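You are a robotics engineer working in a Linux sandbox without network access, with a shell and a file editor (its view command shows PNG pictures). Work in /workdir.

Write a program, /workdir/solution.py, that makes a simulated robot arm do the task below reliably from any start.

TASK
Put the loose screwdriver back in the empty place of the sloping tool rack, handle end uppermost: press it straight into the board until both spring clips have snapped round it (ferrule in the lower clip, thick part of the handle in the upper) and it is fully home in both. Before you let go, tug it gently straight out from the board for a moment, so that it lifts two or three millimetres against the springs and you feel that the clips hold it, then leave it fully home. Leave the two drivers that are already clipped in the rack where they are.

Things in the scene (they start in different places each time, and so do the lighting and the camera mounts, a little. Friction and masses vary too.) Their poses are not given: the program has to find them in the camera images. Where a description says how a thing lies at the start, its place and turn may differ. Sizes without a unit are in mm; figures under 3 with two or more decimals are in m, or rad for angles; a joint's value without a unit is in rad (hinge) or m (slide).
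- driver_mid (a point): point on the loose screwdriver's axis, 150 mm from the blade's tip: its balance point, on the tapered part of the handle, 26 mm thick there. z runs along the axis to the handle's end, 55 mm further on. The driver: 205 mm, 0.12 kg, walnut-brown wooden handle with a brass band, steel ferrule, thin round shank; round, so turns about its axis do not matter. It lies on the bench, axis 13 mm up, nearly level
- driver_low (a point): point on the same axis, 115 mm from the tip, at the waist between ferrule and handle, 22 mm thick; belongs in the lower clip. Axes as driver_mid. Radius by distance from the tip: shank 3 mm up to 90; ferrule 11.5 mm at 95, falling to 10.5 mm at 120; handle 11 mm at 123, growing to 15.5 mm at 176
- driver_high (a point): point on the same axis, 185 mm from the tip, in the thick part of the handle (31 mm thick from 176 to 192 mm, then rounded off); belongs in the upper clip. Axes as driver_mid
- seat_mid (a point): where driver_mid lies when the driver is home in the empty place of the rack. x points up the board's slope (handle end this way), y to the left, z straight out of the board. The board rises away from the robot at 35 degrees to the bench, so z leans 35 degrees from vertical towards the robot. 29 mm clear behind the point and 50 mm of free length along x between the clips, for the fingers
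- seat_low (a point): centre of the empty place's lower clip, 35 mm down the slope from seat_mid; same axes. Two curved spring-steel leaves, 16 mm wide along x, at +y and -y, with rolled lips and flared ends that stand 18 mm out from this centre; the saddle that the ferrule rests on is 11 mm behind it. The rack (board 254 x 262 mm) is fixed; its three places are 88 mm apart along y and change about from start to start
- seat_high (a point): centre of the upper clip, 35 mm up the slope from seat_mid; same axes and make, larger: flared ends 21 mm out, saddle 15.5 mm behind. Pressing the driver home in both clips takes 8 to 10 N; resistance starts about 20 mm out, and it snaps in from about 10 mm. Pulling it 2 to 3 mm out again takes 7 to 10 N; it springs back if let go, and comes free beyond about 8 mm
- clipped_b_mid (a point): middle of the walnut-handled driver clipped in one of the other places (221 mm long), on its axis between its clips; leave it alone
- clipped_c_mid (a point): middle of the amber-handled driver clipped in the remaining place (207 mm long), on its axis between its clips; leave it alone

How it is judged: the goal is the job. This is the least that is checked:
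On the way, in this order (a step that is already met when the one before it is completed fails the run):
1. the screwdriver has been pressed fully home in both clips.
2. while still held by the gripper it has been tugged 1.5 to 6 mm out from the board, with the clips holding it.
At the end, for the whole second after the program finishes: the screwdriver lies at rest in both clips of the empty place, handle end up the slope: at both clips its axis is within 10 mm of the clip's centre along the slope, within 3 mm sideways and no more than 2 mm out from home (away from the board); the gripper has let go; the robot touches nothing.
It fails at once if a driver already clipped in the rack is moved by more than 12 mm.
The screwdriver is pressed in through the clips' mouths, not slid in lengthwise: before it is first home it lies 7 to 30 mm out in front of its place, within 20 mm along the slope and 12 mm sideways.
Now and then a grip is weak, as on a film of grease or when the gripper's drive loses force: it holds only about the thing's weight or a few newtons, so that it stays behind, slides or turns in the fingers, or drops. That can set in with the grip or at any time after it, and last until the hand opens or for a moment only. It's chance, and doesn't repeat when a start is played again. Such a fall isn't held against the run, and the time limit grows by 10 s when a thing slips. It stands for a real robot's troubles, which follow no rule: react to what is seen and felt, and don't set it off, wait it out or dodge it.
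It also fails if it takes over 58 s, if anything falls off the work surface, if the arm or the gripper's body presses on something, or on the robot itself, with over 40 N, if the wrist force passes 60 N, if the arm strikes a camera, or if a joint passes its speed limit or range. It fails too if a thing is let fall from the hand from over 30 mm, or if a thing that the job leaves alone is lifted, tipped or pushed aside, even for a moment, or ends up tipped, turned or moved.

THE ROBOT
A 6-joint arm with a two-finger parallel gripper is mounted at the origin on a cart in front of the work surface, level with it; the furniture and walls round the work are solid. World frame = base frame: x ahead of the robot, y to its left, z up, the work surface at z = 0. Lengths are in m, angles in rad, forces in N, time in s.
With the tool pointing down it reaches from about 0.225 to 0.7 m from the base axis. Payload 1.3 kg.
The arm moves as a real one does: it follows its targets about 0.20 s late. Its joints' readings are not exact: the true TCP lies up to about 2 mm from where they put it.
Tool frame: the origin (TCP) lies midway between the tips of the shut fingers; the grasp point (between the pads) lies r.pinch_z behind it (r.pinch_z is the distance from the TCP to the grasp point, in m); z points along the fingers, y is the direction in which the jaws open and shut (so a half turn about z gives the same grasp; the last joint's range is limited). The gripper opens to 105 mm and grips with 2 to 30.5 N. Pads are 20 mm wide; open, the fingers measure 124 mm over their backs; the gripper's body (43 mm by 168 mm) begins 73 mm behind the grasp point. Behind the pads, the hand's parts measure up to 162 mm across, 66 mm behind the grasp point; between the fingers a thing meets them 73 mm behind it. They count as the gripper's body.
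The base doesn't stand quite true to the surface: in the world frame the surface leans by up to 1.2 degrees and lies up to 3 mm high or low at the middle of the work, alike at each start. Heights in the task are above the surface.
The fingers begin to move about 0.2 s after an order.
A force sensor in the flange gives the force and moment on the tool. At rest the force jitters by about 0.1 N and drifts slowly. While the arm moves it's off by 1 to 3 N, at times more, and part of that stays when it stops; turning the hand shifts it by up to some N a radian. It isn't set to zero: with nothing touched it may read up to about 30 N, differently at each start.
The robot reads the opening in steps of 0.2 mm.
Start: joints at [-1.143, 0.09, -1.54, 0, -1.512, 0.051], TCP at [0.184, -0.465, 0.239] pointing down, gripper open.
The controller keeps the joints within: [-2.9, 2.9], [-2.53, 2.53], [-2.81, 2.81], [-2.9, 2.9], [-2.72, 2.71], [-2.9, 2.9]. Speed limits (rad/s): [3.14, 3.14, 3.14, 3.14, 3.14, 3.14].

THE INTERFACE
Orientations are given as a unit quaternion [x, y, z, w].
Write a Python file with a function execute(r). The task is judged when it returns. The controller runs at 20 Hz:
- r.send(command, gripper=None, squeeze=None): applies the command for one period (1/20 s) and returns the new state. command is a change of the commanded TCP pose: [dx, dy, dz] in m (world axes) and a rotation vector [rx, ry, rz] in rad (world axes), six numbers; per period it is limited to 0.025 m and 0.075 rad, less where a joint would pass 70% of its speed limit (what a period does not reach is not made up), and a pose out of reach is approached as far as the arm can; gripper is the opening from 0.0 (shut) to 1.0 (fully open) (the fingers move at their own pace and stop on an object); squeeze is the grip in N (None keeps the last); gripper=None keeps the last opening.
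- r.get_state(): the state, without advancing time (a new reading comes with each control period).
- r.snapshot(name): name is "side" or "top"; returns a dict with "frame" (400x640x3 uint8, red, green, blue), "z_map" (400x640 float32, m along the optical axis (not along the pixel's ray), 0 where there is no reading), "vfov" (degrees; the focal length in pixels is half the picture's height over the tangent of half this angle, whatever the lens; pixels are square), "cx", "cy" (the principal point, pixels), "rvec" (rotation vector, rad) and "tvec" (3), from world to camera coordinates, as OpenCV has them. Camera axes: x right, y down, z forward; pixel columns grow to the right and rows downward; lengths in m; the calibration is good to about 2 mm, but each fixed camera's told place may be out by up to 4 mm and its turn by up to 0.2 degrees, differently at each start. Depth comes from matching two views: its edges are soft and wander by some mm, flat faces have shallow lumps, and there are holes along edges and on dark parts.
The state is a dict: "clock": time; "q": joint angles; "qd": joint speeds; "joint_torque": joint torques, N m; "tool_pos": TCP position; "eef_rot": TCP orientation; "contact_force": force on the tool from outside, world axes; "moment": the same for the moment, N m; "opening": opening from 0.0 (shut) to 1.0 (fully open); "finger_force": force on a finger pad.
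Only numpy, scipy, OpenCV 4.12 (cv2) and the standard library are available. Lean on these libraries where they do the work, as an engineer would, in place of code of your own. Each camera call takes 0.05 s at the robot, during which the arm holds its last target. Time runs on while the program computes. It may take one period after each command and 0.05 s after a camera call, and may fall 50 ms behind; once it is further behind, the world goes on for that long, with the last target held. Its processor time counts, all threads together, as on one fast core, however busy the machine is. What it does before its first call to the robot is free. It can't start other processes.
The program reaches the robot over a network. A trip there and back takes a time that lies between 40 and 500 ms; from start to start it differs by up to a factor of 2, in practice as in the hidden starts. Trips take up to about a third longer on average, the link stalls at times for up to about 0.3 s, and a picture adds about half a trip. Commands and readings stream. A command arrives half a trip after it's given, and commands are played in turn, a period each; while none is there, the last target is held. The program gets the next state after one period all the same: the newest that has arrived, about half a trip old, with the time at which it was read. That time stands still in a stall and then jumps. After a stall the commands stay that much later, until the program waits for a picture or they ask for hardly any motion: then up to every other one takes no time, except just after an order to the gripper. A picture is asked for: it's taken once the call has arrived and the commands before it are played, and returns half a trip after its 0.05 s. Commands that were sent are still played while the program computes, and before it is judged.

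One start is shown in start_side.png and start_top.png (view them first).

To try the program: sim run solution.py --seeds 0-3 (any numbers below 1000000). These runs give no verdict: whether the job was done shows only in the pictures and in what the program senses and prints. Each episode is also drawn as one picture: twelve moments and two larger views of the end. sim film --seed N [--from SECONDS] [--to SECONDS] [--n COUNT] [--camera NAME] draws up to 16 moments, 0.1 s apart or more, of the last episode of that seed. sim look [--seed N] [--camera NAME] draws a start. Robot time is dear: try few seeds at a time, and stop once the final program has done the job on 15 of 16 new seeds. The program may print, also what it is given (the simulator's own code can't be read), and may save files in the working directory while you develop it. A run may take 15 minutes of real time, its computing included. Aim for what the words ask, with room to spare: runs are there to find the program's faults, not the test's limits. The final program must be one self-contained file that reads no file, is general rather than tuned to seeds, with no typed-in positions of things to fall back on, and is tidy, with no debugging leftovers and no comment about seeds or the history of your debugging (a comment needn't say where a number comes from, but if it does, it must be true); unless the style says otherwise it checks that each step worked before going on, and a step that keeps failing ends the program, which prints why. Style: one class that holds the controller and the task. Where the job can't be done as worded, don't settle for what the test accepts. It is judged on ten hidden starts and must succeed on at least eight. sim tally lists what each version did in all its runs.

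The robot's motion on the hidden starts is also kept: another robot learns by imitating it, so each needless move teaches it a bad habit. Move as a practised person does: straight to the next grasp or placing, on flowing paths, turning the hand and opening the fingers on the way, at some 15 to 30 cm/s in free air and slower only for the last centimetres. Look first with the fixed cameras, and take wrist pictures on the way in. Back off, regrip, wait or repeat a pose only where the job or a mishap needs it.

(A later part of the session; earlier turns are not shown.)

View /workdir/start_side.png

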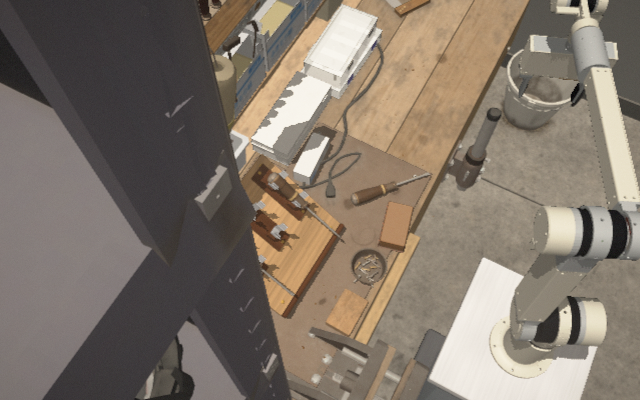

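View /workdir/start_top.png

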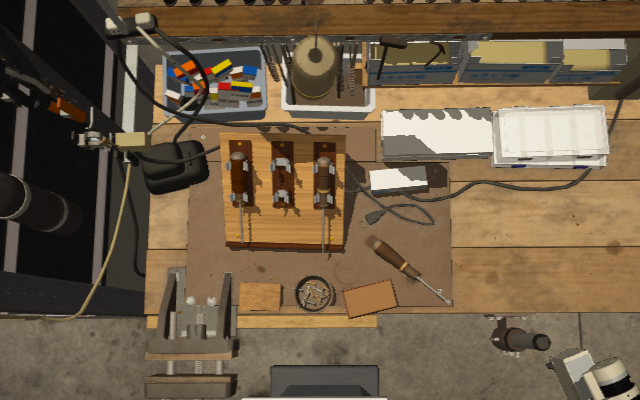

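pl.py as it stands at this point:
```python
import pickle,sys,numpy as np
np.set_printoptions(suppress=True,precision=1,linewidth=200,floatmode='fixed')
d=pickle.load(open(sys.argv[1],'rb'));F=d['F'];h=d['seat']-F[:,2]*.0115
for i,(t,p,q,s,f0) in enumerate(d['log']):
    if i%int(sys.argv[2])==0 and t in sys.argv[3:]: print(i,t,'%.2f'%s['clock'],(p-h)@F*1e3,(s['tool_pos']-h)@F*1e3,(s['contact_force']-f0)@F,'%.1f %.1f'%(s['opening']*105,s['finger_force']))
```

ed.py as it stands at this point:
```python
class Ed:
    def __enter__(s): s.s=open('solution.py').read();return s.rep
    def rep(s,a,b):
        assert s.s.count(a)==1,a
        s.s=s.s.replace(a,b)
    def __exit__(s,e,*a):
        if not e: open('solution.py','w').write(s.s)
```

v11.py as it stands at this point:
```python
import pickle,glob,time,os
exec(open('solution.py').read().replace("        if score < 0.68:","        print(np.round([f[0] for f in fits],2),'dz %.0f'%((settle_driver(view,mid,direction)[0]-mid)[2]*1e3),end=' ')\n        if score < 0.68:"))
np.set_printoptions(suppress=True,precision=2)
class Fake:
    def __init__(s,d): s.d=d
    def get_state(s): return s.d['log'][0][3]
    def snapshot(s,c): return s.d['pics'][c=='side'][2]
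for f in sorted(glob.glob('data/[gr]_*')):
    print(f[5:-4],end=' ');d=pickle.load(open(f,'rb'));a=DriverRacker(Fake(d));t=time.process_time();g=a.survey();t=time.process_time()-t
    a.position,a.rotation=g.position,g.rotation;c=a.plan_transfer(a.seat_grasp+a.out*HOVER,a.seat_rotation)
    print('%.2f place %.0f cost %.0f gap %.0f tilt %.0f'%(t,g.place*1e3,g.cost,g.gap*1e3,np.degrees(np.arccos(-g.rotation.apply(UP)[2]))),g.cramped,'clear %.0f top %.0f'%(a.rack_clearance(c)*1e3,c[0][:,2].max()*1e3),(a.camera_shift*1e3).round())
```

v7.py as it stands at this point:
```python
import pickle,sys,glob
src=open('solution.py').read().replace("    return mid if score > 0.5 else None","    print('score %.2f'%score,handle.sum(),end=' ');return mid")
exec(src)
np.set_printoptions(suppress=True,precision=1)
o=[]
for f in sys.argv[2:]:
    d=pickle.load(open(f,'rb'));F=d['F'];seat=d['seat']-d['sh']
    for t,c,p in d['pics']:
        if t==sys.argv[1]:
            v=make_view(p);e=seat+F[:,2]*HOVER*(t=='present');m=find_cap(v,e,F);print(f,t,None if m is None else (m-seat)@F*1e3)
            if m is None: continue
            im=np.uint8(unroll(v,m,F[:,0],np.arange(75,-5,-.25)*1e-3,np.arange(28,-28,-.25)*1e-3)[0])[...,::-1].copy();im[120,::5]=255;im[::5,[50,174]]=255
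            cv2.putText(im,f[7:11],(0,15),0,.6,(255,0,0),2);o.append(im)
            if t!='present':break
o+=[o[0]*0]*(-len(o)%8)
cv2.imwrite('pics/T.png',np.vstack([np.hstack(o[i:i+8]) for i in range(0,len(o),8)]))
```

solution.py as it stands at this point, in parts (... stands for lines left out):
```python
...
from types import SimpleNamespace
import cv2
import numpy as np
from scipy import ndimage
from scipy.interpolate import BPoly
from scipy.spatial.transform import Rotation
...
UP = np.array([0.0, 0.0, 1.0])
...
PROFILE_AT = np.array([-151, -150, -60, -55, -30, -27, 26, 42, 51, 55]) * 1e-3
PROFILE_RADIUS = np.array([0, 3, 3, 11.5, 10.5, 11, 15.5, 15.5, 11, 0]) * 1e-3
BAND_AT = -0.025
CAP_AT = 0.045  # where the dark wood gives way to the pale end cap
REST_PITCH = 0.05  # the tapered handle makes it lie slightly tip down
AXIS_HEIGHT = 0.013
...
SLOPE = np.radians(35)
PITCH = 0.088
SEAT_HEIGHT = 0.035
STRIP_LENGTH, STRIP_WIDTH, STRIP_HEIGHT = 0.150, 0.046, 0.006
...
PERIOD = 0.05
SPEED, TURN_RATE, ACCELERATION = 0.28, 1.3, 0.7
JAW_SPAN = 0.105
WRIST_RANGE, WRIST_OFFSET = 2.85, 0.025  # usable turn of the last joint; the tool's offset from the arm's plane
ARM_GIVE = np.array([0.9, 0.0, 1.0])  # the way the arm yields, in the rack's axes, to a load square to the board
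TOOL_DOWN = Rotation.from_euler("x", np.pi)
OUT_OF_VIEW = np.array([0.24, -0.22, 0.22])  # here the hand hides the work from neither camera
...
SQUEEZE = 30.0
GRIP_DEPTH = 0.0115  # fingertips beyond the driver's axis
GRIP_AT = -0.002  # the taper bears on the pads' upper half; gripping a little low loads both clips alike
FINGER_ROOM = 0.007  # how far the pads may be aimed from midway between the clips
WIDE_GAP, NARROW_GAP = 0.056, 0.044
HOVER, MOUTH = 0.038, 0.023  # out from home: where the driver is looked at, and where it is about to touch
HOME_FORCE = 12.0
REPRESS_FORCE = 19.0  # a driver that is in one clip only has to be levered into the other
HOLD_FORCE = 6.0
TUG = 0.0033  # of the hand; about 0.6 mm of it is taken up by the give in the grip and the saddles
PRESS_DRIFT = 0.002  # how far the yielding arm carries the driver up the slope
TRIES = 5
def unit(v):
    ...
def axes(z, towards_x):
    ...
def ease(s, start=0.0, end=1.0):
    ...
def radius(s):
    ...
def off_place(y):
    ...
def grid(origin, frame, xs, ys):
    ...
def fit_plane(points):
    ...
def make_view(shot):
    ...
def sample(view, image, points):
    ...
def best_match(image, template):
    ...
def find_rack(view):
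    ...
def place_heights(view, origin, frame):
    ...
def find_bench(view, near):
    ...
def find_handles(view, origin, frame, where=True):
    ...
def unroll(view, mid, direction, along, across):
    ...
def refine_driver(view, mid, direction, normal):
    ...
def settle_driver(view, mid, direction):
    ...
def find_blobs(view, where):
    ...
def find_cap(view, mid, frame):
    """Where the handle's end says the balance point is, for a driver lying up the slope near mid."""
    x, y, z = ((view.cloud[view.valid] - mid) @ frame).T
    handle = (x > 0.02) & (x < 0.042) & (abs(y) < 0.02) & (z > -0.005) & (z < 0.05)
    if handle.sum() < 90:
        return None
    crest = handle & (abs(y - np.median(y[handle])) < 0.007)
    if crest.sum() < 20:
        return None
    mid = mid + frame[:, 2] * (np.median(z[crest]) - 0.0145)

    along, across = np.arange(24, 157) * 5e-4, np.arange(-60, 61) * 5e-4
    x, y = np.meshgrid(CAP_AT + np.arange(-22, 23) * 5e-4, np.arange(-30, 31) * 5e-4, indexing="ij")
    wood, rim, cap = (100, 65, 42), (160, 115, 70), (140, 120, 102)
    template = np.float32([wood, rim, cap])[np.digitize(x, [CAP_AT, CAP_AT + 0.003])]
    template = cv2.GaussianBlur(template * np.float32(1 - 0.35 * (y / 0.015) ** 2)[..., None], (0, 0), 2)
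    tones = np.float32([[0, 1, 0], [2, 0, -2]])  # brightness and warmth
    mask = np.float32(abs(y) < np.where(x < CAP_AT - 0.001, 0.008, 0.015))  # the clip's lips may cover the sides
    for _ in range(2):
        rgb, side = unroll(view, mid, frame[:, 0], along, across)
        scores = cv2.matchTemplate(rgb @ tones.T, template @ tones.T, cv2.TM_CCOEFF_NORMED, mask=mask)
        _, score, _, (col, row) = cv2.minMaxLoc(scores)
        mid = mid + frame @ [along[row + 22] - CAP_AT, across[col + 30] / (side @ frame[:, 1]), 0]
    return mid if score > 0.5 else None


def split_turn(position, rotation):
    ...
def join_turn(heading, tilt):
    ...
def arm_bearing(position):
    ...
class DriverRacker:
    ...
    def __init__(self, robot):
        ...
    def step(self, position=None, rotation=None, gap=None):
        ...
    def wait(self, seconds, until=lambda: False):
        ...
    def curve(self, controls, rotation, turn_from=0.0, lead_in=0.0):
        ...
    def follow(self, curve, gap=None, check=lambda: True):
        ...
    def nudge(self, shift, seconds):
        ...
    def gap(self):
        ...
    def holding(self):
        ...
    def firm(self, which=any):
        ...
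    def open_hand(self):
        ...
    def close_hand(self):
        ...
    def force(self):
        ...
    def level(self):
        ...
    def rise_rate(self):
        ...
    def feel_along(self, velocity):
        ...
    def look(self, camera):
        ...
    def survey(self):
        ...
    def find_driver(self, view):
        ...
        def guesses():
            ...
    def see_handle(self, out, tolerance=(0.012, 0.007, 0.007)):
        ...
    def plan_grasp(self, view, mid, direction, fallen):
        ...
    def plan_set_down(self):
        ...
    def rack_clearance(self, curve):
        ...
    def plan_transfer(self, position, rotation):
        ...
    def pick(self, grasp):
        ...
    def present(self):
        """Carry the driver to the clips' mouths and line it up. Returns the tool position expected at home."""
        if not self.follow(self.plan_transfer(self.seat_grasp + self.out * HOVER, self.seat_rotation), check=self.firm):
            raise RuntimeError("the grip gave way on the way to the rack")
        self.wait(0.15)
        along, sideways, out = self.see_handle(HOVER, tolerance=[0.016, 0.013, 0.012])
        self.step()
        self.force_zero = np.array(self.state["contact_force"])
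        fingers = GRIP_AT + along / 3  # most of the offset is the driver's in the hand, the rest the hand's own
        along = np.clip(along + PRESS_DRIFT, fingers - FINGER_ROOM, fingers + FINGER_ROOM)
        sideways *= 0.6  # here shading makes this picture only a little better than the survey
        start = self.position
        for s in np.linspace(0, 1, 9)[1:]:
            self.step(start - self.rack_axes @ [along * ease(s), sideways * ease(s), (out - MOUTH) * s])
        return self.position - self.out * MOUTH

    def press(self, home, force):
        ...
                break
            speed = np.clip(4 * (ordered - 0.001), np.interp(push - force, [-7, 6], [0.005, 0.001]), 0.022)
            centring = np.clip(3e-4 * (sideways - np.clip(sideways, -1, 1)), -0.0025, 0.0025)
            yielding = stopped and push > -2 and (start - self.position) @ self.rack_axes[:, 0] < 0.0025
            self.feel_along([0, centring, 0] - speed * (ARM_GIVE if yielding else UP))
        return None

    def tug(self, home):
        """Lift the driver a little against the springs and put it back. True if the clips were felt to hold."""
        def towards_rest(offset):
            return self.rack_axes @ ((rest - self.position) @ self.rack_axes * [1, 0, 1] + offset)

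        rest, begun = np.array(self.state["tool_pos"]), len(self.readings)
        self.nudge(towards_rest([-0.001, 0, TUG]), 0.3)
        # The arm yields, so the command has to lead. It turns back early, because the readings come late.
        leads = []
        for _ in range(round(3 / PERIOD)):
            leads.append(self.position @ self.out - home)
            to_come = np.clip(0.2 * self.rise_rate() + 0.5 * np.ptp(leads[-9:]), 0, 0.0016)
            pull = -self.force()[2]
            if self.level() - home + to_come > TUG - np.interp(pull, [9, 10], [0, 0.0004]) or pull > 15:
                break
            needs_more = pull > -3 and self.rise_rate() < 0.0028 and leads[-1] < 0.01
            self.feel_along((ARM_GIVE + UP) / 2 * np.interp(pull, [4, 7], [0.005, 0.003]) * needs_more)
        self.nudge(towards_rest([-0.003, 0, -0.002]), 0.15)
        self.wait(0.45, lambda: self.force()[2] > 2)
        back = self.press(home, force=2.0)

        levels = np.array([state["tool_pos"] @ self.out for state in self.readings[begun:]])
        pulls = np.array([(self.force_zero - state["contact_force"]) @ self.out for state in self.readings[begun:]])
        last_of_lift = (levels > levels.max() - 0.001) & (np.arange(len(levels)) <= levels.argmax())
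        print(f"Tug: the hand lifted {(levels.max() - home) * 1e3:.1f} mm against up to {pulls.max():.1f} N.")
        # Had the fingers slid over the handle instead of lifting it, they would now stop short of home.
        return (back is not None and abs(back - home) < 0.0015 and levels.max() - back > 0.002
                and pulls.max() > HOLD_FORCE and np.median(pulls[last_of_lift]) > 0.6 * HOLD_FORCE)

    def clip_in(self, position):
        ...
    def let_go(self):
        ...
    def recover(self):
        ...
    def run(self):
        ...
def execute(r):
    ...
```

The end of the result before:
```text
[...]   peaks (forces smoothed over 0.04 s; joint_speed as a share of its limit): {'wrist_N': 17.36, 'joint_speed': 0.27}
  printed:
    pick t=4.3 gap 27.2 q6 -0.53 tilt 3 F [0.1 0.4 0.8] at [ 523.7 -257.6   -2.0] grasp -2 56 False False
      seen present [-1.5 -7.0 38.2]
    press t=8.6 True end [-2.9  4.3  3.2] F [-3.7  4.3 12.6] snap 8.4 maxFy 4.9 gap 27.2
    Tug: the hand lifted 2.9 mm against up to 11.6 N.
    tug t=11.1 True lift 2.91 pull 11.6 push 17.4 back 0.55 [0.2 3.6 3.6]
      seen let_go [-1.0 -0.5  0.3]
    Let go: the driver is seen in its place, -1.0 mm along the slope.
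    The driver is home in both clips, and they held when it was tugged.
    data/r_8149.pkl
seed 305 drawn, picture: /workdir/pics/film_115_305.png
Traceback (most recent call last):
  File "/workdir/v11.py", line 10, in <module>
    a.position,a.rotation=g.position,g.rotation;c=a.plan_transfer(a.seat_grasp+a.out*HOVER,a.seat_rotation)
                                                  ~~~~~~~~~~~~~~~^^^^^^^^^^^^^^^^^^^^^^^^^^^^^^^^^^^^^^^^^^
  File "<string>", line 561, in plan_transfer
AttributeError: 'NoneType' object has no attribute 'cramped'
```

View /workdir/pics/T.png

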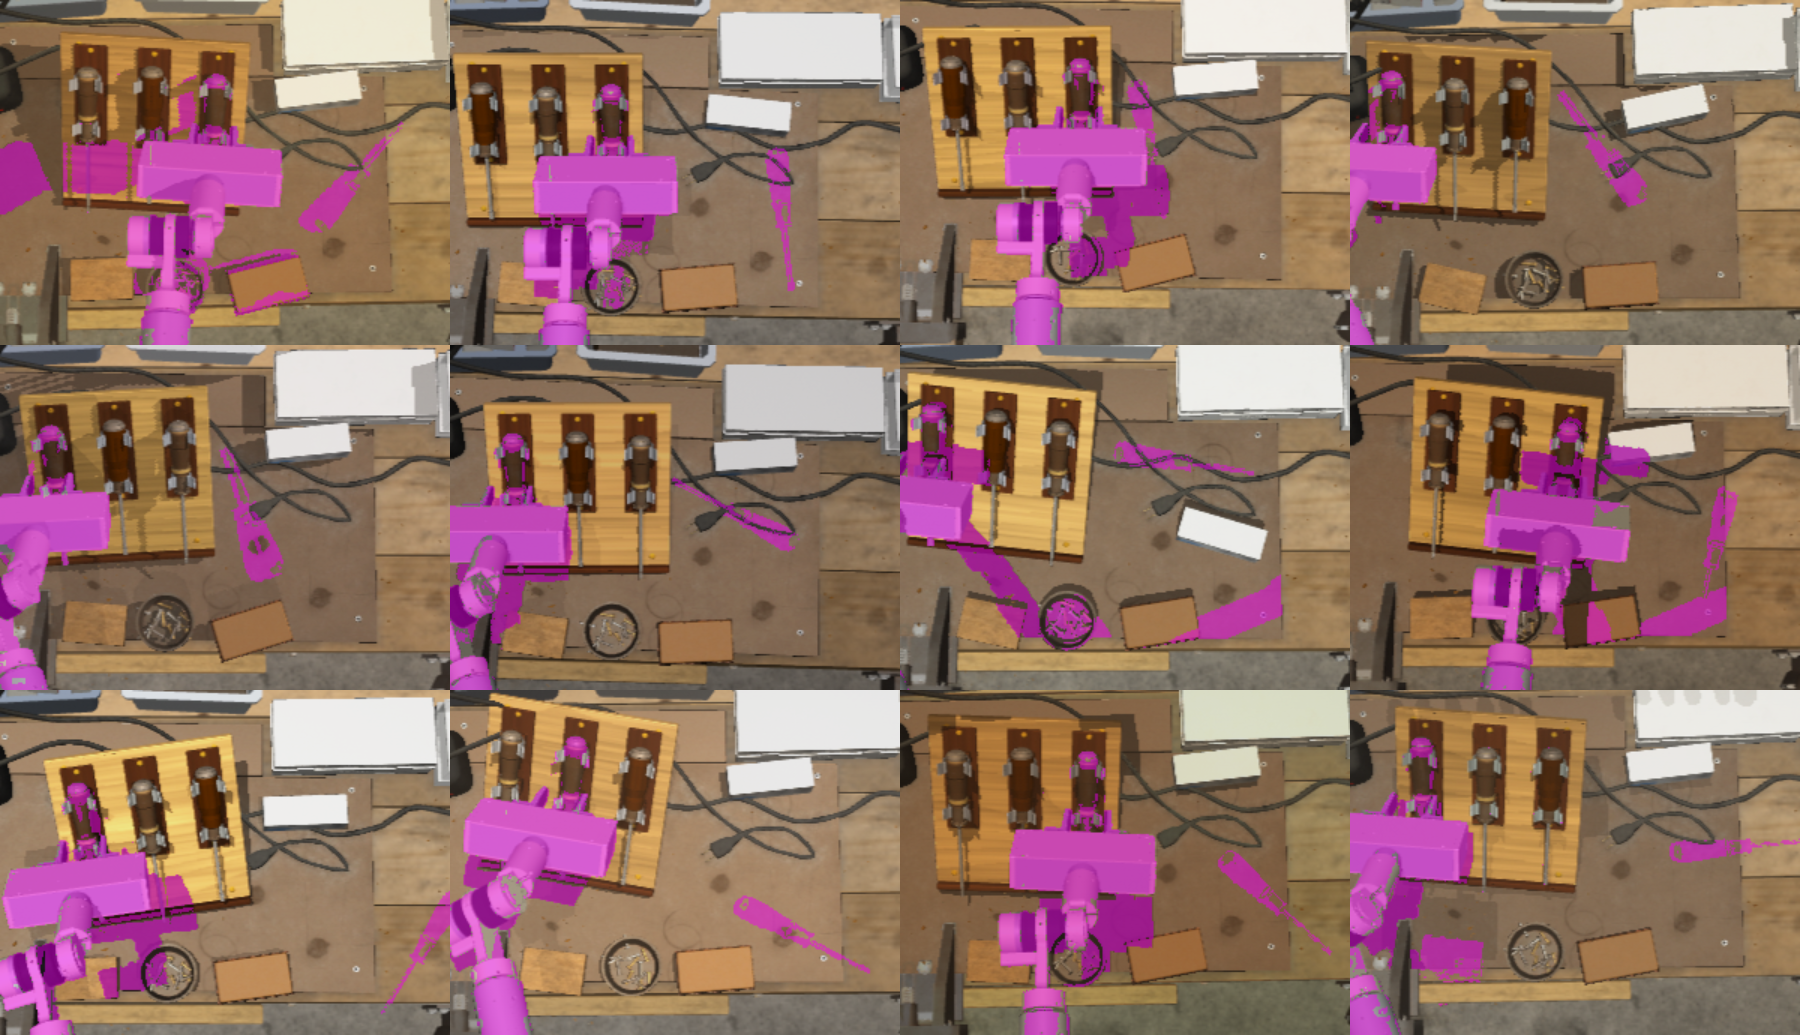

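```bash
cd /workdir; sed -i 's/    a.position,a.rotation=g.position/    a.grasp=g;a.position,a.rotation=g.position/' v11.py; OMP_NUM_THREADS=1 python3 v11.py | grep -c place; ls data/[gr]_* | wc -l; sim run solution.py --seeds 400-415 | sed 's/peaks (forces.*limit)://'
```

```text
59
59
seed 400: ran (21.05 s, 0.42 s of it while the program computed)
   {'wrist_N': 23.06, 'joint_speed': 0.46}
  printed:
    Tug: the hand lifted 2.1 mm against up to 10.3 N.
    The driver is in the clips but was not felt to hold: taking a new grip.
    The driver is in the clips but was not felt to hold: taking a new grip.
    Tug: the hand lifted 2.8 mm against up to 9.8 N.
    Let go: the driver is seen in its place, -1.0 mm along the slope.
    The driver is home in both clips, and they held when it was tugged.
seed 401: ran (17.0 s, 0.4 s of it while the program computed)
   {'wrist_N': 14.88, 'joint_speed': 0.45}
  printed:
    Tug: the hand lifted 3.5 mm against up to 9.7 N.
    Let go: the driver is seen in its place, -2.5 mm along the slope.
    The driver is home in both clips, and they held when it was tugged.
seed 402: ran (16.55 s, 0.42 s of it while the program computed)
   {'wrist_N': 17.8, 'joint_speed': 0.54}
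  printed:
    Tug: the hand lifted 2.5 mm against up to 10.8 N.
    Let go: the driver is seen in its place, -2.0 mm along the slope.
    The driver is home in both clips, and they held when it was tugged.
seed 403: ran (15.92 s, 0.36 s of it while the program computed)
   {'wrist_N': 14.34, 'joint_speed': 0.38}
  printed:
    Tug: the hand lifted 4.0 mm against up to 10.6 N.
    Let go: the driver is seen in its place, -0.5 mm along the slope.
    The driver is home in both clips, and they held when it was tugged.
seed 404: ran (15.81 s, 0.45 s of it while the program computed)
   {'wrist_N': 17.87, 'joint_speed': 0.36}
  printed:
    Tug: the hand lifted 2.8 mm against up to 10.7 N.
    Let go: the driver is seen in its place, +1.5 mm along the slope.
    The driver is home in both clips, and they held when it was tugged.
seed 405: ran (19.8 s, 0.42 s of it while the program computed)
   {'wrist_N': 23.59, 'joint_speed': 0.32}
  printed:
    Tug: the hand lifted 2.2 mm against up to 10.0 N.
    The driver is in the clips but was not felt to hold: taking a new grip.
    Tug: the hand lifted 2.7 mm against up to 10.9 N.
    Let go: the driver is seen in its place, -2.5 mm along the slope.
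    The driver is home in both clips, and they held when it was tugged.
seed 406: ran (20.3 s, 0.44 s of it while the program computed)
   {'wrist_N': 21.45, 'joint_speed': 0.39}
  printed:
    Tug: the hand lifted 2.1 mm against up to 12.5 N.
    The driver is in the clips but was not felt to hold: taking a new grip.
    Tug: the hand lifted 3.0 mm against up to 8.0 N.
    Let go: the driver is seen in its place, +5.0 mm along the slope.
    The driver is home in both clips, and they held when it was tugged.
seed 407: ran (15.76 s, 0.46 s of it while the program computed)
   {'wrist_N': 15.15, 'joint_speed': 0.5}
  printed:
    Tug: the hand lifted 2.9 mm against up to 9.1 N.
    Let go: the driver is seen in its place, +5.0 mm along the slope.
    The driver is home in both clips, and they held when it was tugged.
seed 408: ran (16.14 s, 0.52 s of it while the program computed)
   {'wrist_N': 18.55, 'joint_speed': 0.48}
  printed:
    Tug: the hand lifted 2.8 mm against up to 12.2 N.
    Let go: the driver is seen in its place, -3.5 mm along the slope.
    The driver is home in both clips, and they held when it was tugged.
seed 409: ran (14.57 s, 0.46 s of it while the program computed)
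   {'wrist_N': 18.72, 'joint_speed': 0.29}
  printed:
    Tug: the hand lifted 2.6 mm against up to 11.8 N.
    Let go: the driver is seen in its place, -0.5 mm along the slope.
    The driver is home in both clips, and they held when it was tugged.
seed 410: ran (14.8 s, 0.38 s of it while the program computed)
   {'wrist_N': 16.98, 'joint_speed': 0.47}
  printed:
    Tug: the hand lifted 2.5 mm against up to 10.4 N.
    Let go: the driver is seen in its place, -2.0 mm along the slope.
    The driver is home in both clips, and they held when it was tugged.
seed 411: ran (16.91 s, 0.45 s of it while the program computed)
   {'wrist_N': 14.87, 'joint_speed': 0.52}
  printed:
    Tug: the hand lifted 2.6 mm against up to 10.0 N.
    Let go: the driver is seen in its place, -1.0 mm along the slope.
    The driver is home in both clips, and they held when it was tugged.
seed 412: ran (15.14 s, 0.46 s of it while the program computed)
   {'wrist_N': 17.07, 'joint_speed': 0.48}
  printed:
    Tug: the hand lifted 2.6 mm against up to 12.6 N.
    Let go: the driver is seen in its place, -1.5 mm along the slope.
    The driver is home in both clips, and they held when it was tugged.
seed 413: ran (15.85 s, 0.44 s of it while the program computed)
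   {'wrist_N': 13.57, 'joint_speed': 0.56}
  printed:
    Tug: the hand lifted 3.0 mm against up to 12.0 N.
    Let go: the driver is seen in its place, -0.0 mm along the slope.
    The driver is home in both clips, and they held when it was tugged.
seed 414: ran (16.59 s, 0.42 s of it while the program computed)
   {'wrist_N': 14.0, 'joint_speed': 0.47}
  printed:
    Tug: the hand lifted 2.9 mm against up to 9.9 N.
    Let go: the driver is seen in its place, +2.5 mm along the slope.
    The driver is home in both clips, and they held when it was tugged.
seed 415: ran (15.62 s, 0.44 s of it while the program computed)
   {'wrist_N': 16.7, 'joint_speed': 0.47}
  printed:
    Tug: the hand lifted 2.7 mm against up to 12.9 N.
    Let go: the driver is seen in its place, -1.0 mm along the slope.
    The driver is home in both clips, and they held when it was tugged.
seed 400 drawn, picture: /workdir/pics/film_131_400.png
seed 401 drawn, picture: /workdir/pics/film_131_401.png
seed 402 drawn, picture: /workdir/pics/film_131_402.png
seed 403 drawn, picture: /workdir/pics/film_131_403.png
seed 404 drawn, picture: /workdir/pics/film_131_404.png
seed 405 drawn, picture: /workdir/pics/film_131_405.png
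seed 406 drawn, picture: /workdir/pics/film_131_406.png
seed 407 drawn, picture: /workdir/pics/film_131_407.png
seed 408 drawn, picture: /workdir/pics/film_131_408.png
seed 409 drawn, picture: /workdir/pics/film_131_409.png
seed 410 drawn, picture: /workdir/pics/film_131_410.png
seed 411 drawn, picture: /workdir/pics/film_131_411.png
seed 412 drawn, picture: /workdir/pics/film_131_412.png
seed 413 drawn, picture: /workdir/pics/film_131_413.png
seed 414 drawn, picture: /workdir/pics/film_131_414.png
seed 415 drawn, picture: /workdir/pics/film_131_415.png
16 run
```

```bash
cd /workdir; cat solution.py dev.part > dev.py; sim run dev.py --seeds 400 | tee o.txt; python3 pl.py $(grep -o 'data/.*pkl' o.txt) 3 tug press | sed -n 14,70p
```

```text
seed 400: ran (14.96 s, 0.38 s of it while the program computed)
  peaks (forces smoothed over 0.04 s; joint_speed as a share of its limit): {'wrist_N': 14.36, 'joint_speed': 0.46}
  printed:
    pick t=4.3 gap 27.2 q6 -1.12 tilt 3 F [ 0.1 -0.9  0.3] at [ 428.4 -226.7    1.5] grasp -2 56 False False
      seen present [  1.5 -11.3  33.4]
    press t=9.9 True end [-3.9  6.2  6.3] F [-4.9 -4.1 12.9] snap 9.8 maxFy 4.3 gap 27.0
    Tug: the hand lifted 2.3 mm against up to 11.0 N.
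    tug t=12.1 True lift 2.31 pull 11.0 push 13.8 back 0.25 [ 0.8 -2.7  3.2]
      seen let_go [ 1.5 -1.5  0.3]
    Let go: the driver is seen in its place, +1.5 mm along the slope.
    The driver is home in both clips, and they held when it was tugged.
    data/r_3590.pkl
seed 400 drawn, picture: /workdir/pics/film_132_400.png
1 run
174 press 9.80 [-7.3  6.1  2.7] [-4.1  6.2  6.4] [-4.7 -3.6 11.9] 27.0 29.7
177 tug 9.95 [-7.4  6.0  2.9] [-3.7  6.2  6.3] [-4.8 -4.3 12.9] 27.0 29.7
180 tug 10.10 [-5.6  6.0  7.8] [-3.3  6.2  6.3] [-4.6 -4.5 13.8] 27.0 29.7
183 tug 10.24 [-4.9  6.0  9.6] [-3.2  6.2  6.3] [-4.1 -4.3 13.5] 27.0 29.6
186 tug 10.40 [-4.9  6.0  9.6] [-3.4  6.0  6.6] [ 2.9 -1.6 -0.3] 27.0 29.5
189 tug 10.54 [-4.8  6.0  9.9] [-4.6  5.3  7.3] [ 1.8  0.5 -7.2] 27.0 29.6
192 tug 10.69 [-4.8  6.0  9.9] [-4.8  5.1  7.9] [-0.4  1.8 -7.3] 27.0 29.7
195 tug 10.84 [-4.7  6.0 10.0] [-4.8  5.1  8.1] [  0.8   2.0 -10.6] 27.0 29.6
198 tug 10.99 [-4.5  6.0 10.5] [-4.8  5.1  8.1] [  0.9   2.1 -10.7] 27.0 29.6
201 tug 11.14 [-4.3  6.0 10.9] [-4.8  5.0  8.4] [-0.0  2.6 -9.9] 27.0 29.7
204 tug 11.30 [-6.9  6.0  4.3] [-4.9  4.8  8.6] [  0.2   1.7 -10.7] 27.0 29.6
207 tug 11.45 [-6.9  6.0  4.3] [-4.9  4.8  8.6] [ 0.3  1.2 -9.3] 27.0 29.6
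210 tug 11.59 [-6.9  6.0  4.3] [-4.4  5.3  8.1] [-1.4 -0.2 -5.2] 27.0 29.7
213 tug 11.75 [-6.9  6.0  4.3] [-3.8  5.7  7.3] [ 0.8 -1.5 -4.6] 27.0 29.6
216 tug 11.88 [-6.9  6.0  3.6] [-3.9  5.7  6.9] [ 1.1 -2.2 -2.7] 27.0 29.6
219 tug 12.05 [-7.2  5.9  3.1] [-3.8  5.8  6.7] [ 1.0 -2.5  1.8] 27.0 29.6
```

```bash
cd /workdir; python3 - <<'E'
from ed import Ed
with Ed() as rep:
    rep("> TUG - np.interp(pull, [9, 10], [0, 0.0004]) or","> aim or")
    rep('''    def tug(self, home):
        """Lift the driver a little against the springs and put it back. True if the clips were felt to hold."""''','''    def tug(self, home, aim=TUG):
        """Lift the driver a little against the springs and put it back. True if the clips were felt to hold."""''')
    rep("towards_rest([-0.001, 0, TUG])","towards_rest([-0.001, 0, aim])")
    rep("0.5 * np.ptp(leads[-9:]), 0, 0.0016)","0.5 * np.ptp(leads[-9:]), 0, 0.0014)")
    rep("""        return (back is not None and abs(back - home) < 0.0015 and levels.max() - back > 0.002
                and pulls.max() > HOLD_FORCE and np.median(pulls[last_of_lift]) > 0.6 * HOLD_FORCE)
""","""        held = (back is not None and abs(back - home) < 0.0015
                and pulls.max() > HOLD_FORCE and np.median(pulls[last_of_lift]) > 0.6 * HOLD_FORCE)
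        if held and levels.max() - back < 0.002:
            return aim == TUG and self.tug(home, TUG + 0.0006)
        return held
""")
    rep("tolerance=[0.016, 0.013, 0.012]","tolerance=(0.016, 0.018, 0.013)")
    rep("(abs(y) < 0.02) & (z > -0.005)","(abs(y) < 0.027) & (z > -0.005)")
E
python3 v7.py present data/r_*.pkl | awk '{printf "%s ",$2}'; echo; python3 v7.py let_go data/r_*.pkl | cut -d' ' -f2,6- | paste - - - -
sim run solution.py --seeds 500-515 | sed 's/peaks (forces.*limit)://'
```

```text
0.78 0.79 0.84 0.85 0.80 present 0.75 0.87 0.74 0.74 0.74 0.78 0.77 0.80 0.82 0.80 0.87 0.80 0.86 0.81 0.78 0.85 0.72 0.81 0.71 0.84 0.84 0.88 0.88 0.76 0.83 0.75 
0.64 [-3.  -1.   1.5]	0.78 [ 1.5  0.5 -2.4]	0.78 [ 1.5 -1.5  0.8]	0.79 [-0.5 -0.5 -3.1]
0.75 [ 3.  -0.  -1.9]	0.76 [-4.5 -0.5 -0.6]	0.67 [ 0.5  3.  -0.6]	0.70 [1. 1. 3.]
0.81 [ 1.5 -0.  -2.4]	0.80 [1.  1.  0.4]	0.77 [0.5 1.5 1.6]	0.79 [2. 0. 1.]
0.78 [ 2.   0.  -1.6]	0.79 [1.  1.  0.2]	0.74 [1.5 0.5 0.6]	0.75 [-3.5 -0.5 -2.4]
0.78 [ 1.  -0.5  1. ]	0.70 [ 6.   2.  -0.9]	0.77 [-2.5  1.  -1.3]	0.84 [ 4.   1.  -2.1]
0.77 [ 1.5 -0.5  0.8]	0.81 [ 4.5  0.  -2.7]	0.79 [ 4.   0.5 -1.4]	0.72 [-1.  -1.   2.6]
0.80 [ 4.  -0.5  0.8]	0.84 [4.5 0.  3.5]	0.80 [ 5.  -0.  -2.7]	0.82 [-1.  -0.5  0.3]
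0.79 [-1.  -0.5  0.7]			
seed 500: ran (15.12 s, 0.38 s of it while the program computed)
   {'wrist_N': 15.79, 'joint_speed': 0.39}
  printed:
    Tug: the hand lifted 3.5 mm against up to 12.6 N.
    Let go: the driver is seen in its place, +0.5 mm along the slope.
    The driver is home in both clips, and they held when it was tugged.
seed 501: ran (15.16 s, 0.39 s of it while the program computed)
   {'wrist_N': 15.06, 'joint_speed': 0.41}
  printed:
    Tug: the hand lifted 3.5 mm against up to 10.2 N.
    Let go: the driver is seen in its place, +0.5 mm along the slope.
    The driver is home in both clips, and they held when it was tugged.
seed 502: ran (15.08 s, 0.38 s of it while the program computed)
   {'wrist_N': 18.92, 'joint_speed': 0.29}
  printed:
    Tug: the hand lifted 2.5 mm against up to 10.5 N.
    Let go: the driver is seen in its place, +0.5 mm along the slope.
    The driver is home in both clips, and they held when it was tugged.
seed 503: ran (15.47 s, 0.37 s of it while the program computed)
   {'wrist_N': 14.82, 'joint_speed': 0.51}
  printed:
    Tug: the hand lifted 3.3 mm against up to 11.1 N.
    Let go: the driver is seen in its place, -0.5 mm along the slope.
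    The driver is home in both clips, and they held when it was tugged.
seed 504: ran (14.73 s, 0.45 s of it while the program computed)
   {'wrist_N': 15.33, 'joint_speed': 0.25}
  printed:
    Tug: the hand lifted 2.9 mm against up to 11.5 N.
    Let go: the driver is seen in its place, -1.0 mm along the slope.
    The driver is home in both clips, and they held when it was tugged.
seed 505: ran (15.38 s, 0.42 s of it while the program computed)
   {'wrist_N': 16.2, 'joint_speed': 0.29}
  printed:
    Tug: the hand lifted 4.1 mm against up to 8.9 N.
    Let go: the driver is seen in its place, +5.0 mm along the slope.
    The driver is home in both clips, and they held when it was tugged.
seed 506: ran (14.24 s, 0.37 s of it while the program computed)
   {'wrist_N': 15.51, 'joint_speed': 0.3}
  printed:
    Tug: the hand lifted 3.5 mm against up to 11.3 N.
    Let go: the driver is seen in its place, -2.0 mm along the slope.
    The driver is home in both clips, and they held when it was tugged.
seed 507: ran (18.27 s, 0.47 s of it while the program computed)
   {'wrist_N': 17.74, 'joint_speed': 0.55}
  printed:
    Tug: the hand lifted 2.8 mm against up to 10.1 N.
    Let go: the driver is seen in its place, +7.0 mm along the slope.
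    The driver is home in both clips, and they held when it was tugged.
seed 508: ran (14.36 s, 0.44 s of it while the program computed)
   {'wrist_N': 19.1, 'joint_speed': 0.49}
  printed:
    Tug: the hand lifted 3.8 mm against up to 11.6 N.
    Let go: the driver is seen in its place, -3.0 mm along the slope.
    The driver is home in both clips, and they held when it was tugged.
seed 509: ran (14.39 s, 0.34 s of it while the program computed)
   {'wrist_N': 19.21, 'joint_speed': 0.3}
  printed:
    Tug: the hand lifted 3.1 mm against up to 11.2 N.
    Let go: the driver is seen in its place, -3.0 mm along the slope.
    The driver is home in both clips, and they held when it was tugged.
seed 510: ran (15.91 s, 0.45 s of it while the program computed)
   {'wrist_N': 18.44, 'joint_speed': 0.42}
  printed:
    Tug: the hand lifted 2.9 mm against up to 8.9 N.
    Let go: the driver is seen in its place, -0.0 mm along the slope.
    The driver is home in both clips, and they held when it was tugged.
seed 511: ran (46.19 s, 1.43 s of it while the program computed)
   {'wrist_N': 22.08, 'joint_speed': 0.36}
  printed:
    Tug: the hand lifted 3.0 mm against up to 9.0 N.
    Setback: the driver is not home in the clips.
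    Tug: the hand lifted 3.7 mm against up to 11.5 N.
    Setback: the driver is not home in the clips.
    Tug: the hand lifted 4.3 mm against up to 10.1 N.
    Let go: the driver is seen in its place, -4.5 mm along the slope.
    The driver is home in both clips, and they held when it was tugged.
seed 512: ran (16.72 s, 0.4 s of it while the program computed)
   {'wrist_N': 15.3, 'joint_speed': 0.54}
  printed:
    Tug: the hand lifted 3.1 mm against up to 11.7 N.
    Let go: the driver is seen in its place, +0.0 mm along the slope.
    The driver is home in both clips, and they held when it was tugged.
seed 513: ran (32.14 s, 1.37 s of it while the program computed)
   {'wrist_N': 22.47, 'joint_speed': 0.35}
  printed:
    Setback: the hand ran into something.
    Setback: the driver had to be gripped off centre to get it out.
    Tug: the hand lifted 2.8 mm against up to 12.0 N.
    Let go: the driver is seen in its place, -3.5 mm along the slope.
    The driver is home in both clips, and they held when it was tugged.
seed 514: ran (16.24 s, 0.44 s of it while the program computed)
   {'wrist_N': 15.44, 'joint_speed': 0.43}
  printed:
    Tug: the hand lifted 3.6 mm against up to 10.6 N.
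    Let go: the driver is seen in its place, +2.0 mm along the slope.
    The driver is home in both clips, and they held when it was tugged.
seed 515: ran (15.37 s, 0.42 s of it while the program computed)
   {'wrist_N': 13.87, 'joint_speed': 0.32}
  printed:
    Tug: the hand lifted 3.2 mm against up to 9.4 N.
    Let go: the driver is seen in its place, +2.0 mm along the slope.
    The driver is home in both clips, and they held when it was tugged.
seed 500 drawn, picture: /workdir/pics/film_148_500.png
seed 501 drawn, picture: /workdir/pics/film_148_501.png
seed 502 drawn, picture: /workdir/pics/film_148_502.png
seed 503 drawn, picture: /workdir/pics/film_148_503.png
seed 504 drawn, picture: /workdir/pics/film_148_504.png
seed 505 drawn, picture: /workdir/pics/film_148_505.png
seed 506 drawn, picture: /workdir/pics/film_148_506.png
seed 507 drawn, picture: /workdir/pics/film_148_507.png
seed 508 drawn, picture: /workdir/pics/film_148_508.png
seed 509 drawn, picture: /workdir/pics/film_148_509.png
seed 510 drawn, picture: /workdir/pics/film_148_510.png
seed 511 drawn, picture: /workdir/pics/film_148_511.png
seed 512 drawn, picture: /workdir/pics/film_148_512.png
seed 513 drawn, picture: /workdir/pics/film_148_513.png
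seed 514 drawn, picture: /workdir/pics/film_148_514.png
seed 515 drawn, picture: /workdir/pics/film_148_515.png
16 run
```

```bash
cd /workdir; cp solution.py v500.py; cat solution.py dev.part > dev.py; sim run dev.py --seeds 511 | tee o1.txt; sim run dev.py --seeds 513 | tee o2.txt; a=$(grep -o 'data/.*pkl' o1.txt); b=$(grep -o 'data/.*pkl' o2.txt); sed -i "/t!='present':break/d" v7.py; python3 v7.py let_go $a; python3 pl.py $b 2 pick | sed -n 24,48p; python3 - $a $b <<'E'
import pickle,sys,numpy as np,cv2
o=[]
for f in sys.argv[1:]:
    d=pickle.load(open(f,'rb'));P=[p for t,c,p in d['pics'] if c=='top' and t!='present'];o+=[cv2.resize(p['frame'][110:340,190:490,::-1],None,fx=2,fy=2,interpolation=2) for p in P[:2]+P[-1:]]
t=cv2.imread('pics/T.png');cv2.imwrite('pics/T.png',np.vstack([np.hstack(o[:3]),np.hstack(o[3:]),np.pad(t,((0,0),(0,8),(0,0)))]))
E
```

View /workdir/pics/T.png

```text
seed 511: stopped at 58.00 s: out of time (58.0 s, 1.88 s of it while the program computed)
  peaks (forces smoothed over 0.04 s; joint_speed as a share of its limit): {'wrist_N': 21.58, 'joint_speed': 0.37}
  printed:
    pick t=4.1 gap 28.2 q6 0.53 tilt 2 F [-0.4  0.4  1.5] at [ 548.7 -241.8   -0.4] grasp -2 56 False False
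      seen present [ 3.0  2.5 34.2]
    press t=9.3 True end [-8.4  5.5  3.8] F [-1.4 11.1 12.1] snap 19.9 maxFy 12.1 gap 28.2
    Tug: the hand lifted 3.1 mm against up to 10.0 N.
    tug t=12.5 True lift 3.08 pull 10.0 push 16.2 back -0.06 [-5.2 10.9 16.2]
    Setback: the driver is not home in the clips.
    pick t=21.5 gap 26.8 q6 -0.46 tilt 38 F [-0.1 14.2  2.5] at [594.2 -43.9 121.6] grasp -2 56 True False
    Setback: the driver has slipped in the hand.
    pick t=33.6 gap 28.0 q6 0.56 tilt 2 F [ 0.7 -0.7  1.3] at [ 544.6 -253.6   -1.3] grasp -2 56 True False
      seen present [ 4.0  2.0 36.8]
    press t=38.6 True end [-8.0  5.6  2.6] F [-2.2 10.4 14.0] snap 23.8 maxFy 12.5 gap 28.0
    Tug: the hand lifted 2.7 mm against up to 9.2 N.
    tug t=41.3 True lift 2.71 pull 9.2 push 17.4 back -0.01 [-5.1 10.5 14.8]
    Setback: the driver is not home in the clips.
    pick t=50.2 gap 27.0 q6 -0.46 tilt 37 F [-2.9 10.7  3.4] at [595.0 -42.2 123.1] grasp -2 56 True False
      seen present [ 2.5 -6.0 36.8]
    press t=54.7 True end [-8.1  6.7 -1.3] F [-3.3  6.8 12.2] snap 9.6 maxFy 7.3 gap 27.0
    Tug: the hand lifted 6.0 mm against up to 12.7 N.
    tug t=57.8 True lift 6.01 pull 12.7 push 13.9 back 0.52 [0.2 6.5 2.4]
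    data/r_6064.pkl
seed 511 drawn, picture: /workdir/pics/film_149_511.png
1 run
seed 513: ran (31.94 s, 1.32 s of it while the program computed)
  peaks (forces smoothed over 0.04 s; joint_speed as a share of its limit): {'wrist_N': 23.54, 'joint_speed': 0.35}
  printed:
    Setback: the hand ran into something.
    Setback: the driver had to be gripped off centre to get it out.
    pick t=22.2 gap 28.2 q6 0.61 tilt 2 F [-0.1 -0.3  0.6] at [ 606.0 -218.4    0.9] grasp 3 56 True False
      seen present [-0.5 -0.0 38.5]
    press t=26.7 True end [-3.5 -1.1  3.9] F [-6.7 -2.6 19.1] snap 8.7 maxFy 4.3 gap 28.2
    Tug: the hand lifted 2.8 mm against up to 10.1 N.
    tug t=29.0 True lift 2.82 pull 10.1 push 23.3 back 0.31 [-3.1 -2.3  6.9]
      seen let_go [-3.5 -0.5  3.3]
    Let go: the driver is seen in its place, -3.5 mm along the slope.
    The driver is home in both clips, and they held when it was tugged.
    data/r_4371.pkl
seed 513 drawn, picture: /workdir/pics/film_150_513.png
1 run
score 0.70 231 data/r_6064.pkl let_go [-16.   -1.   -3.7]
score 0.72 231 data/r_6064.pkl let_go [-14.   -1.   -2.2]
46 pick 3.30 [ -46.4 -211.6 -107.7] [  -7.4 -234.6  -37.3] [ 0.1  0.4 -0.2] 55.9 0.0
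48 pick 3.40 [ -53.4 -209.7 -115.4] [ -15.8 -225.5  -61.2] [-0.2  0.0 -1.3] 55.9 0.0
50 pick 3.49 [ -58.3 -208.5 -120.6] [ -23.9 -219.7  -79.4] [ 0.5 -0.2 -1.0] 55.9 0.0
52 pick 3.60 [ -61.7 -207.7 -124.1] [ -34.2 -215.2  -94.6] [ 7.6 -2.3 17.0] 55.9 10.1
54 pick 3.70 [ -61.9 -207.7 -124.4] [ -36.4 -214.6 -102.7] [ 1.0 -0.2 -0.7] 55.9 0.3
56 pick 3.80 [ -55.3 -209.5 -117.9] [ -48.7 -211.2 -112.4] [0.7 0.4 0.1] 55.9 0.2
58 pick 3.90 [ -45.8 -212.0 -108.5] [ -56.5 -209.1 -119.0] [0.6 0.3 0.2] 55.9 0.2
60 pick 4.00 [ -37.2 -214.3 -100.0] [ -59.2 -208.5 -121.3] [ 0.4 -0.6 -0.3] 55.9 0.2
62 pick 4.09 [ -33.5 -215.3  -96.3] [ -59.0 -208.1 -119.6] [-0.5  0.0 -1.2] 55.9 0.1
120 pick 7.86 [-224.4 -221.5  260.4] [-227.4 -223.0  264.5] [ 2.2 -0.0 -1.8] 55.9 0.0
122 pick 7.96 [-214.9 -219.2  252.9] [-227.4 -223.0  264.5] [ 2.5  0.4 -1.5] 55.9 0.0
124 pick 8.06 [-200.2 -215.7  241.1] [-227.4 -223.0  264.5] [ 2.2 -0.1 -1.3] 55.9 0.0
126 pick 8.16 [-180.4 -211.0  224.7] [-225.7 -221.8  262.5] [ 2.4 -0.2 -1.4] 55.9 0.0
128 pick 8.26 [-159.8 -206.0  207.0] [-217.8 -220.3  256.5] [ 1.6 -0.1 -1.7] 55.9 0.0
130 pick 8.36 [-139.7 -201.1  189.2] [-204.7 -217.6  246.5] [ 1.4 -0.0 -0.9] 55.9 0.0
132 pick 8.46 [-120.5 -196.4  171.2] [-187.5 -213.9  232.8] [ 0.9  0.7 -0.6] 55.9 0.0
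134 pick 8.56 [-102.4 -191.8  153.2] [-168.1 -209.4  216.6] [ 1.5 -0.6 -0.6] 55.9 0.0
136 pick 8.66 [ -85.5 -187.5  135.1] [-148.3 -204.6  199.4] [ 2.6 -0.6 -1.5] 55.9 0.0
138 pick 8.76 [ -70.1 -183.5  117.1] [-128.9 -199.9  181.7] [ 1.1 -0.0 -0.9] 55.9 0.0
140 pick 8.86 [ -56.6 -179.8   99.2] [-110.4 -195.2  163.7] [ 1.6 -0.9 -0.7] 55.9 0.0
142 pick 8.96 [ -45.1 -176.6   81.4] [ -93.0 -190.8  145.7] [ 2.9 -0.8 -1.1] 55.9 0.0
144 pick 9.06 [ -35.9 -173.7   63.6] [ -77.0 -186.6  127.7] [ 1.8 -0.2 -0.9] 55.9 0.0
146 pick 9.16 [ -29.3 -171.3   45.5] [ -62.7 -182.7  109.7] [ 2.5 -0.3 -1.4] 55.9 0.0
148 pick 9.26 [ -25.6 -169.4   26.8] [ -50.4 -179.2   91.7] [ 0.8 -1.2 -0.9] 55.9 0.0
150 pick 9.35 [ -25.7 -168.2    6.5] [ -40.9 -176.4   75.3] [ 2.0 -0.6 -1.0] 55.9 0.0
```

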